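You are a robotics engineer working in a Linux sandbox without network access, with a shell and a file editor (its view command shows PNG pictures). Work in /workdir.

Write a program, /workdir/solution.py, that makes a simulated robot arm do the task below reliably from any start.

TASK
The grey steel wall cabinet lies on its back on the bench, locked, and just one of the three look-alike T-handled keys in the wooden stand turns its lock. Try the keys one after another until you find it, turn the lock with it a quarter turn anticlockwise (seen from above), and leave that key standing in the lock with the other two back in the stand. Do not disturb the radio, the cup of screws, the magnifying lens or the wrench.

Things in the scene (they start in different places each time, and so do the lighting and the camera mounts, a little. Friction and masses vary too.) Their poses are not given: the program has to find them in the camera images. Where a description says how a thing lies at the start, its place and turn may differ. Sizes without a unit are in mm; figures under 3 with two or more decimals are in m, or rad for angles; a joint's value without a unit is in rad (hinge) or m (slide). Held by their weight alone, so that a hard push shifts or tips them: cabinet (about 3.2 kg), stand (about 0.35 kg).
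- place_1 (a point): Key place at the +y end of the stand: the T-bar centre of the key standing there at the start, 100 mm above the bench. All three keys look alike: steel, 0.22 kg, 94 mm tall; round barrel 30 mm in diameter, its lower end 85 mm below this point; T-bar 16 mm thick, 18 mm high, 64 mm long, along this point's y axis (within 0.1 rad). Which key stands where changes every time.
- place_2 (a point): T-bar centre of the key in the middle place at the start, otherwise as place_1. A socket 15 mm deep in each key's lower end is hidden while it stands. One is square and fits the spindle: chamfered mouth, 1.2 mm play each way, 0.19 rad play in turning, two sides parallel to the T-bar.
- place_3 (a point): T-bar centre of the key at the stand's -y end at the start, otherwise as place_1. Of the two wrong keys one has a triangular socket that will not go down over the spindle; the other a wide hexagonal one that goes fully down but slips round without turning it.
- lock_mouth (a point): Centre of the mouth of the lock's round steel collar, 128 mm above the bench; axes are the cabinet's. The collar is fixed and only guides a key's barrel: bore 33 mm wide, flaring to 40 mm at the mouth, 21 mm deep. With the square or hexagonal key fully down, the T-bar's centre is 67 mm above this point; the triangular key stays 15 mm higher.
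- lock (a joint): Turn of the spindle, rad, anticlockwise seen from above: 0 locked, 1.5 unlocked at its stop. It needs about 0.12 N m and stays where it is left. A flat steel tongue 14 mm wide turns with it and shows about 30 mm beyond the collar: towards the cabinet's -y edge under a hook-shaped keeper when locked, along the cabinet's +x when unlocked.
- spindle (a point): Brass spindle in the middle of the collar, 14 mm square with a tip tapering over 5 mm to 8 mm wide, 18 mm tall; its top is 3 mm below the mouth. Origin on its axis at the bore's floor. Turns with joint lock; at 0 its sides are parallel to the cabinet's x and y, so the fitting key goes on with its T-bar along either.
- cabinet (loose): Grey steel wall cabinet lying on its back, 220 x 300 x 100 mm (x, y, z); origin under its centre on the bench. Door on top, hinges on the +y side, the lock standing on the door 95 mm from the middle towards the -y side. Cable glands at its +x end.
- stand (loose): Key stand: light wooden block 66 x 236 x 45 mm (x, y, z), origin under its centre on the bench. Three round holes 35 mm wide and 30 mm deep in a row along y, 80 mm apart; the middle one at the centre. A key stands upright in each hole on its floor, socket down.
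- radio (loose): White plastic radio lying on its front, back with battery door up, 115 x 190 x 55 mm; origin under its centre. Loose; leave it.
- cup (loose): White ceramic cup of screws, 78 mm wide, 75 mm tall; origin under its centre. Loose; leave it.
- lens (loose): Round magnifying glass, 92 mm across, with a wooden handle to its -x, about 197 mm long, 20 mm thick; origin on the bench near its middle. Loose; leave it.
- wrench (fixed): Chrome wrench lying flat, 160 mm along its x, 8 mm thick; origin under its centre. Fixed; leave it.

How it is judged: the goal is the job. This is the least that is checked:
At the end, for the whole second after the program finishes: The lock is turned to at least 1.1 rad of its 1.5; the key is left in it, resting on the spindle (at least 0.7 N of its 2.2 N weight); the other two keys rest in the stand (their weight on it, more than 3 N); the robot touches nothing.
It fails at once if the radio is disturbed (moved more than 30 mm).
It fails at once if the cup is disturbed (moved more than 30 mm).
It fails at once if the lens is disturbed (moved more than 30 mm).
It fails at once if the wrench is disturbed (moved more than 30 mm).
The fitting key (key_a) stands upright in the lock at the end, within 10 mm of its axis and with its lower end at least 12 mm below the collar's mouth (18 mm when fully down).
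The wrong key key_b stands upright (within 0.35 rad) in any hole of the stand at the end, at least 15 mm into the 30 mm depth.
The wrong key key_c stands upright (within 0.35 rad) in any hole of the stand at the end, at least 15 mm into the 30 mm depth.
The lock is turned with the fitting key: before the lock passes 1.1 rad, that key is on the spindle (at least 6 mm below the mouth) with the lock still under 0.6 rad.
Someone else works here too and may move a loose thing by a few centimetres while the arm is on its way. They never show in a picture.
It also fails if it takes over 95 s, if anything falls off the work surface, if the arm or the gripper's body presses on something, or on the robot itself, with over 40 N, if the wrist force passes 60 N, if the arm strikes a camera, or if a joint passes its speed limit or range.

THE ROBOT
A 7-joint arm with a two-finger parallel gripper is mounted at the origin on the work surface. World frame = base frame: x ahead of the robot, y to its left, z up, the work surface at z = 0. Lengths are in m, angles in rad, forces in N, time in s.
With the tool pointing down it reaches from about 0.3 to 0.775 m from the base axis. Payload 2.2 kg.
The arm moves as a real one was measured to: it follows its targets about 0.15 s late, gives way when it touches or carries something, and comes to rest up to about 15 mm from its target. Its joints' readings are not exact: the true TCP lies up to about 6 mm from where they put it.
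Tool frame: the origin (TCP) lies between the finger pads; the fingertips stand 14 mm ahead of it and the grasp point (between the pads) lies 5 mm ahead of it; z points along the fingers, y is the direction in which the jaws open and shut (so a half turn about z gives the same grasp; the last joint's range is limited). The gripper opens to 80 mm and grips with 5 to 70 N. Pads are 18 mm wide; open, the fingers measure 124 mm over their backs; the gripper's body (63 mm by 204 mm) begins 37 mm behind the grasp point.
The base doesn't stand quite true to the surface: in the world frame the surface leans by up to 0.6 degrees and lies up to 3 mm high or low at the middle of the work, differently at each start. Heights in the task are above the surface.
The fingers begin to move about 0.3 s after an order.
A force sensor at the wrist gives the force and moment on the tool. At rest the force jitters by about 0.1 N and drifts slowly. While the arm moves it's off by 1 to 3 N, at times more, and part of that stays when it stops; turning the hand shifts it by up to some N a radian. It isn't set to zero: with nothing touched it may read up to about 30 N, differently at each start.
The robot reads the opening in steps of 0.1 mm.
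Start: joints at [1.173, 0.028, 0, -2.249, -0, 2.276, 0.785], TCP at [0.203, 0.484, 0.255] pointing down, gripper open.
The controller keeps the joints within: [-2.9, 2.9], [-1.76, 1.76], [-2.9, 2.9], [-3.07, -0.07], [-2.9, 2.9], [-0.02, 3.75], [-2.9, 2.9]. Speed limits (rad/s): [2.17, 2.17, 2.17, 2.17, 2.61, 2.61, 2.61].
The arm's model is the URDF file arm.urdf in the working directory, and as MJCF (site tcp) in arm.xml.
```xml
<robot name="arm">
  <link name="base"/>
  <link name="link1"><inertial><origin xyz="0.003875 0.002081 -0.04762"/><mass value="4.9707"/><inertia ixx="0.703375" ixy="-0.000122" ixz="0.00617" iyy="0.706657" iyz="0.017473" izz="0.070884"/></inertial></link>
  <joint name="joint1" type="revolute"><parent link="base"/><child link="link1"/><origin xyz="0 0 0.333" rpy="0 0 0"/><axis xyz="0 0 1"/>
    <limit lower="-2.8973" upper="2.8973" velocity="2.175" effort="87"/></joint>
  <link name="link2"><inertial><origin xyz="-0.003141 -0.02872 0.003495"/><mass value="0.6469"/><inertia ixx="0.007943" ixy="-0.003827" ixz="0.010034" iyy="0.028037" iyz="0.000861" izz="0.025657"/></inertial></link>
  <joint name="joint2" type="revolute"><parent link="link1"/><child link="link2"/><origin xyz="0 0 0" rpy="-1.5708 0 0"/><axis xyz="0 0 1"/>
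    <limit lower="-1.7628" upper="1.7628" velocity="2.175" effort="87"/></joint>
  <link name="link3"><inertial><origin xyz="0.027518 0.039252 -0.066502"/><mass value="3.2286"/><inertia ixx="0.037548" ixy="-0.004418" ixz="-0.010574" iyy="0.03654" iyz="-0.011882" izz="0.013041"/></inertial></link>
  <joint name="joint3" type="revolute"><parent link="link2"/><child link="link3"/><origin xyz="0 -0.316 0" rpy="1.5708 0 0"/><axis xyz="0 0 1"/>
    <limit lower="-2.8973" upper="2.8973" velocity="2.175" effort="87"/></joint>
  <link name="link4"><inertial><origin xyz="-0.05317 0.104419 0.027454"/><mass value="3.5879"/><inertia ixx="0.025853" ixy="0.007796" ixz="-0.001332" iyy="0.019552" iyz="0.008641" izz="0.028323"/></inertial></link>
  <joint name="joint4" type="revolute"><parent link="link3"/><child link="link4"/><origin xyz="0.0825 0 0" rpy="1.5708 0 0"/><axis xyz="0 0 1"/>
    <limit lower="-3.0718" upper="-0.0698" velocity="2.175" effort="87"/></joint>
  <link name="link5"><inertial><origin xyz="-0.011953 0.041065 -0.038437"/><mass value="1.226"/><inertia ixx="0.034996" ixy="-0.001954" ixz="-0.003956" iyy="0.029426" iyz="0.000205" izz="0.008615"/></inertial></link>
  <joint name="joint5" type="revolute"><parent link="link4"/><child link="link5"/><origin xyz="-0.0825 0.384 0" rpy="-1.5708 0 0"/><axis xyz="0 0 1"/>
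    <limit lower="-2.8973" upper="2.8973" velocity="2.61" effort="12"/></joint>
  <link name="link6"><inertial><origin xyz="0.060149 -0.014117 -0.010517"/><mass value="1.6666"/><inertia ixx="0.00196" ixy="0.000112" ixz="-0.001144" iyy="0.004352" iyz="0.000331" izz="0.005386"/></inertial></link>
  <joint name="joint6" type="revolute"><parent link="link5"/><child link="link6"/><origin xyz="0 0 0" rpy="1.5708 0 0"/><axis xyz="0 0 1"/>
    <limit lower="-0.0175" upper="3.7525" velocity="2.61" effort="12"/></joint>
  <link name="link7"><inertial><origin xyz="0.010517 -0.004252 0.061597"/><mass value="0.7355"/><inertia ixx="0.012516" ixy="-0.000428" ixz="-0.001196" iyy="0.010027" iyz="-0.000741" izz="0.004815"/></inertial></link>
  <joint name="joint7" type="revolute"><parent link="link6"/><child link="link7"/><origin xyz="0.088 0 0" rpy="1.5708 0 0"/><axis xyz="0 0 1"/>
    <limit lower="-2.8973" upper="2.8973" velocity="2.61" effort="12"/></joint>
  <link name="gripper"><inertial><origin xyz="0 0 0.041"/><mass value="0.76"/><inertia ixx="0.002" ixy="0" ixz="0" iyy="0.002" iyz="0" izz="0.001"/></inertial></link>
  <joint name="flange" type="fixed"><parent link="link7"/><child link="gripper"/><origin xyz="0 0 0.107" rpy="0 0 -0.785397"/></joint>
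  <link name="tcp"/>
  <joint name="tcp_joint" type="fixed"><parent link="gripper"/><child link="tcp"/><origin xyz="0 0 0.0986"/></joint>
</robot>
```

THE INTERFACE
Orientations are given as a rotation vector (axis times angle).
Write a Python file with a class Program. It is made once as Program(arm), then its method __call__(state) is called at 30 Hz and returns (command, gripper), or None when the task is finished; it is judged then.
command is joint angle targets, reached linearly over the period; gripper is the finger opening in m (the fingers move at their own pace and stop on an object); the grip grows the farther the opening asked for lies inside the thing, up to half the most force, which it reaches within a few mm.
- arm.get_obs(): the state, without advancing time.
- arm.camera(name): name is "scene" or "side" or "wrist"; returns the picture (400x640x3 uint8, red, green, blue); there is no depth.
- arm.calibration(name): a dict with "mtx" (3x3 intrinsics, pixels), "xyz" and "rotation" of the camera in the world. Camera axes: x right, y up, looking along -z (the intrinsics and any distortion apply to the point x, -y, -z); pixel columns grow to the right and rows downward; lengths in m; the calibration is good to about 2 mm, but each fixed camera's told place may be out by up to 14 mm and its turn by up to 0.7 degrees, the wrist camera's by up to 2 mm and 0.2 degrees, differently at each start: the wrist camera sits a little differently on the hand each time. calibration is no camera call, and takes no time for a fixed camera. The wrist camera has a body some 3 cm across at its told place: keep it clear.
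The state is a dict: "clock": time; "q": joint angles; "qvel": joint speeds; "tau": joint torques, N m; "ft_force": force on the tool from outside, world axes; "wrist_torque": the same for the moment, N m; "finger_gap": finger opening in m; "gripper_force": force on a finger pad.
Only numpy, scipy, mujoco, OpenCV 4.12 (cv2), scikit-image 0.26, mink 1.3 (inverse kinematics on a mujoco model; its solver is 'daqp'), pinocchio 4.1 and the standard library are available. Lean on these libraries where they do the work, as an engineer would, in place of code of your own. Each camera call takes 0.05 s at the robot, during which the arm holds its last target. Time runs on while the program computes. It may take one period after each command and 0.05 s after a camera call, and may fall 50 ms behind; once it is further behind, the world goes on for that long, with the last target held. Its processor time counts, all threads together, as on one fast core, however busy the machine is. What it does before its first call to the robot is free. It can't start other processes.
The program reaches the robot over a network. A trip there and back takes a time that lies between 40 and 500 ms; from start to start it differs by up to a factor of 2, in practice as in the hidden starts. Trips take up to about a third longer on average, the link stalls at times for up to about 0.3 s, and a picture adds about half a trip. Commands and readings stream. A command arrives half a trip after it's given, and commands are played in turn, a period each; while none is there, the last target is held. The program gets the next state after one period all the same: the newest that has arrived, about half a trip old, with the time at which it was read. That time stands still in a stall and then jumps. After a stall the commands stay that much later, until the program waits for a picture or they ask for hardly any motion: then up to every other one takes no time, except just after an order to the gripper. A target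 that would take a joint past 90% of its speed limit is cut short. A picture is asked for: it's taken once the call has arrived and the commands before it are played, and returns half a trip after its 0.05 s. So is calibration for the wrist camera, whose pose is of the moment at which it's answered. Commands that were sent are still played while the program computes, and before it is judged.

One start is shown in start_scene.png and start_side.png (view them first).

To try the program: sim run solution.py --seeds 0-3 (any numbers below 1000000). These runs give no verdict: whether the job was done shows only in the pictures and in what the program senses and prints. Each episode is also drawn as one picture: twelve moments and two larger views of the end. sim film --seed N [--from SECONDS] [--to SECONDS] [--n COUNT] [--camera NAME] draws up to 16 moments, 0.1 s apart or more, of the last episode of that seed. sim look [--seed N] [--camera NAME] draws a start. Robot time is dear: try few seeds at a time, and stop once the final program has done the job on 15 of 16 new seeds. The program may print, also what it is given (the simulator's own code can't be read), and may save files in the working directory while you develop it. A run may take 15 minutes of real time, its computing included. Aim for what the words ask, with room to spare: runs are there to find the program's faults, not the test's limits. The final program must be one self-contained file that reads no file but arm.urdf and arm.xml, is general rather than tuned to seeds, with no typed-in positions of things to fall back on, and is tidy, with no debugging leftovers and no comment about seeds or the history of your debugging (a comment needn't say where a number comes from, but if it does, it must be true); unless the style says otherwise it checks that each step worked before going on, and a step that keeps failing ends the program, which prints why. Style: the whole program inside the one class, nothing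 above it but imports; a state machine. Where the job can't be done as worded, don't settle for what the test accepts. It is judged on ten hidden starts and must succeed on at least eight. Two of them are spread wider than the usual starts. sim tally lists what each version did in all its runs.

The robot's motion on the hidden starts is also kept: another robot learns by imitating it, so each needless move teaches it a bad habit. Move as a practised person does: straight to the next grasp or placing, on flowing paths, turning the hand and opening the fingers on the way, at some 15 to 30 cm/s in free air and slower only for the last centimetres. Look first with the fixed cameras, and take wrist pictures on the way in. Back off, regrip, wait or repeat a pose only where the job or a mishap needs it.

View /workdir/start_scene.png

View /workdir/start_side.png

```bash
cd /workdir; ls -la; cat arm.xml; sim --help; nproc; python -V
```

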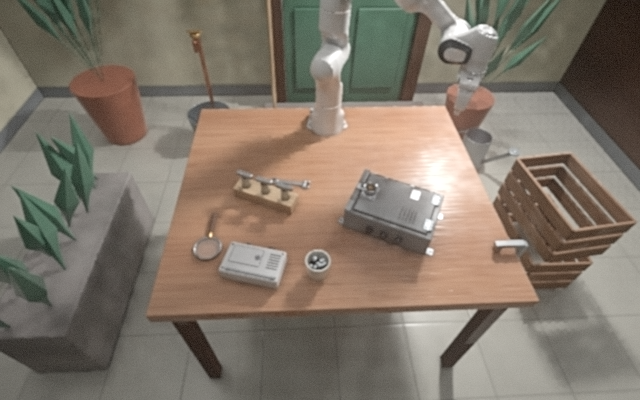

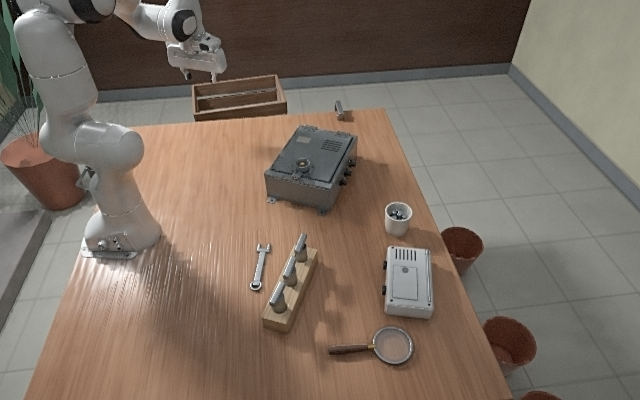

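```text
total 724
drwxr-xr-x  3 agent agent   4096 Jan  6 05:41 .
drwxr-xr-x 23 root  root    4096 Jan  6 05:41 ..
-rw-r--r--  1 agent agent   3571 Jan  1  1970 arm.urdf
-rw-r--r--  1 agent agent   2543 Jan  1  1970 arm.xml
drwxr-xr-x  2 agent agent   4096 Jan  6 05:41 pics
-rw-r--r--  1 agent agent 366295 Jan  1  1970 start_scene.png
-rw-r--r--  1 agent agent 351158 Jan  1  1970 start_side.png
<mujoco model="arm">
  <compiler angle="radian" eulerseq="XYZ"/>
  <worldbody>
    <body name="link1" pos="0 0 0.333" euler="0 0 0">
      <joint name="joint1" axis="0 0 1" range="-2.8973 2.8973" armature="0.135"/>
      <inertial pos="0.003875 0.002081 -0.04762" mass="4.9707" fullinertia="0.703375 0.706657 0.070884 -0.000122 0.00617 0.017473"/>
      <body name="link2" pos="0 0 0" euler="-1.5708 0 0">
        <joint name="joint2" axis="0 0 1" range="-1.7628 1.7628" armature="0.271"/>
        <inertial pos="-0.003141 -0.02872 0.003495" mass="0.6469" fullinertia="0.007943 0.028037 0.025657 -0.003827 0.010034 0.000861"/>
        <body name="link3" pos="0 -0.316 0" euler="1.5708 0 0">
          <joint name="joint3" axis="0 0 1" range="-2.8973 2.8973" armature="0.0984"/>
          <inertial pos="0.027518 0.039252 -0.066502" mass="3.2286" fullinertia="0.037548 0.03654 0.013041 -0.004418 -0.010574 -0.011882"/>
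          <body name="link4" pos="0.0825 0 0" euler="1.5708 0 0">
            <joint name="joint4" axis="0 0 1" range="-3.0718 -0.0698" armature="0.0771"/>
            <inertial pos="-0.05317 0.104419 0.027454" mass="3.5879" fullinertia="0.025853 0.019552 0.028323 0.007796 -0.001332 0.008641"/>
            <body name="link5" pos="-0.0825 0.384 0" euler="-1.5708 0 0">
              <joint name="joint5" axis="0 0 1" range="-2.8973 2.8973" armature="0.0378"/>
              <inertial pos="-0.011953 0.041065 -0.038437" mass="1.226" fullinertia="0.034996 0.029426 0.008615 -0.001954 -0.003956 0.000205"/>
              <body name="link6" pos="0 0 0" euler="1.5708 0 0">
                <joint name="joint6" axis="0 0 1" range="-0.0175 3.7525" armature="0.0402"/>
                <inertial pos="0.060149 -0.014117 -0.010517" mass="1.6666" fullinertia="0.00196 0.004352 0.005386 0.000112 -0.001144 0.000331"/>
                <body name="link7" pos="0.088 0 0" euler="1.5708 0 0">
                  <joint name="joint7" axis="0 0 1" range="-2.8973 2.8973" armature="0.0228"/>
                  <inertial pos="0.010517 -0.004252 0.061597" mass="0.7355" fullinertia="0.012516 0.010027 0.004815 -0.000428 -0.001196 -0.000741"/>
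                  <body name="gripper" pos="0 0 0.107" euler="0 0 -0.785397">
                    <inertial pos="0 0 0.041" mass="0.76" diaginertia="0.002 0.002 0.001"/>
                    <site name="tcp" pos="0 0 0.0986"/>
                  </body>
                </body>
              </body>
            </body>
          </body>
        </body>
      </body>
    </body>
  </worldbody>
</mujoco>usage: sim [-h] {run,look,film,tally} ...

positional arguments:
  {run,look,film,tally}

options:
  -h, --help            show this help message and exit
4
Python 3.13.15
```

```bash
cd /workdir; sim run --help; sim look --help; sim film --help; sim tally; ls pics; for s in 1 2 3 4 5 6; do sim look --seed $s; done; sim look --seed 1 --camera wrist; ls pics
```

```text
usage: sim run [-h] [--seeds SEEDS] [--film] program

positional arguments:
  program

options:
  -h, --help     show this help message and exit
  --seeds SEEDS
  --film
usage: sim look [-h] [--seed SEED] [--camera CAMERA]

options:
  -h, --help       show this help message and exit
  --seed SEED
  --camera CAMERA
usage: sim film [-h] [--seed SEED] [--from START] [--to STOP] [--n N]
                [--camera CAMERA]

options:
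  -h, --help       show this help message and exit
  --seed SEED
  --from START
  --to STOP
  --n N
  --camera CAMERA
no runs yet
picture: /workdir/pics/look_1.png
picture: /workdir/pics/look_2.png
picture: /workdir/pics/look_3.png
picture: /workdir/pics/look_4.png
picture: /workdir/pics/look_5.png
picture: /workdir/pics/look_6.png
picture: /workdir/pics/look_7.png
look_1.png
look_2.png
look_3.png
look_4.png
look_5.png
look_6.png
look_7.png
```

```bash
cd /workdir; python -c "
import cv2,numpy as np
ims=[cv2.imread(f'pics/look_{i}.png') for i in range(1,8)]
print([i.shape for i in ims])
"
```

View /workdir/pics/look_1.png

View /workdir/pics/look_7.png

```text
[(400, 640, 3), (400, 640, 3), (400, 640, 3), (400, 640, 3), (400, 640, 3), (400, 640, 3), (400, 640, 3)]
```

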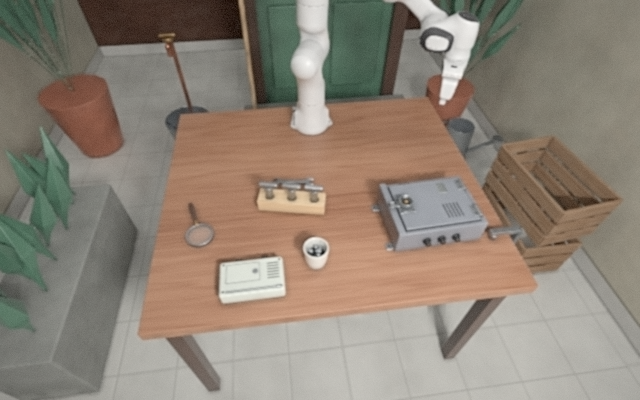

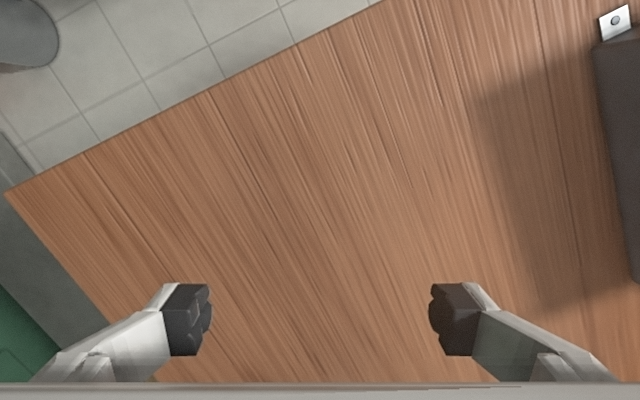

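```bash
cd /workdir; for s in 1 2 3 4 5 6; do sim look --seed $s --camera side; done; python -c "
import cv2,numpy as np
ims=[cv2.imread(f'pics/look_{i}.png') for i in range(1,7)]
b=[cv2.imread(f'pics/look_{i}.png') for i in range(8,14)]
cv2.imwrite('m1.png',np.vstack([np.hstack(ims[i:i+3]) for i in (0,3)]))
cv2.imwrite('m2.png',np.vstack([np.hstack(b[i:i+3]) for i in (0,3)]))
"
```

View /workdir/m1.png

View /workdir/m2.png

```text
picture: /workdir/pics/look_8.png
picture: /workdir/pics/look_9.png
picture: /workdir/pics/look_10.png
picture: /workdir/pics/look_11.png
picture: /workdir/pics/look_12.png
picture: /workdir/pics/look_13.png
```

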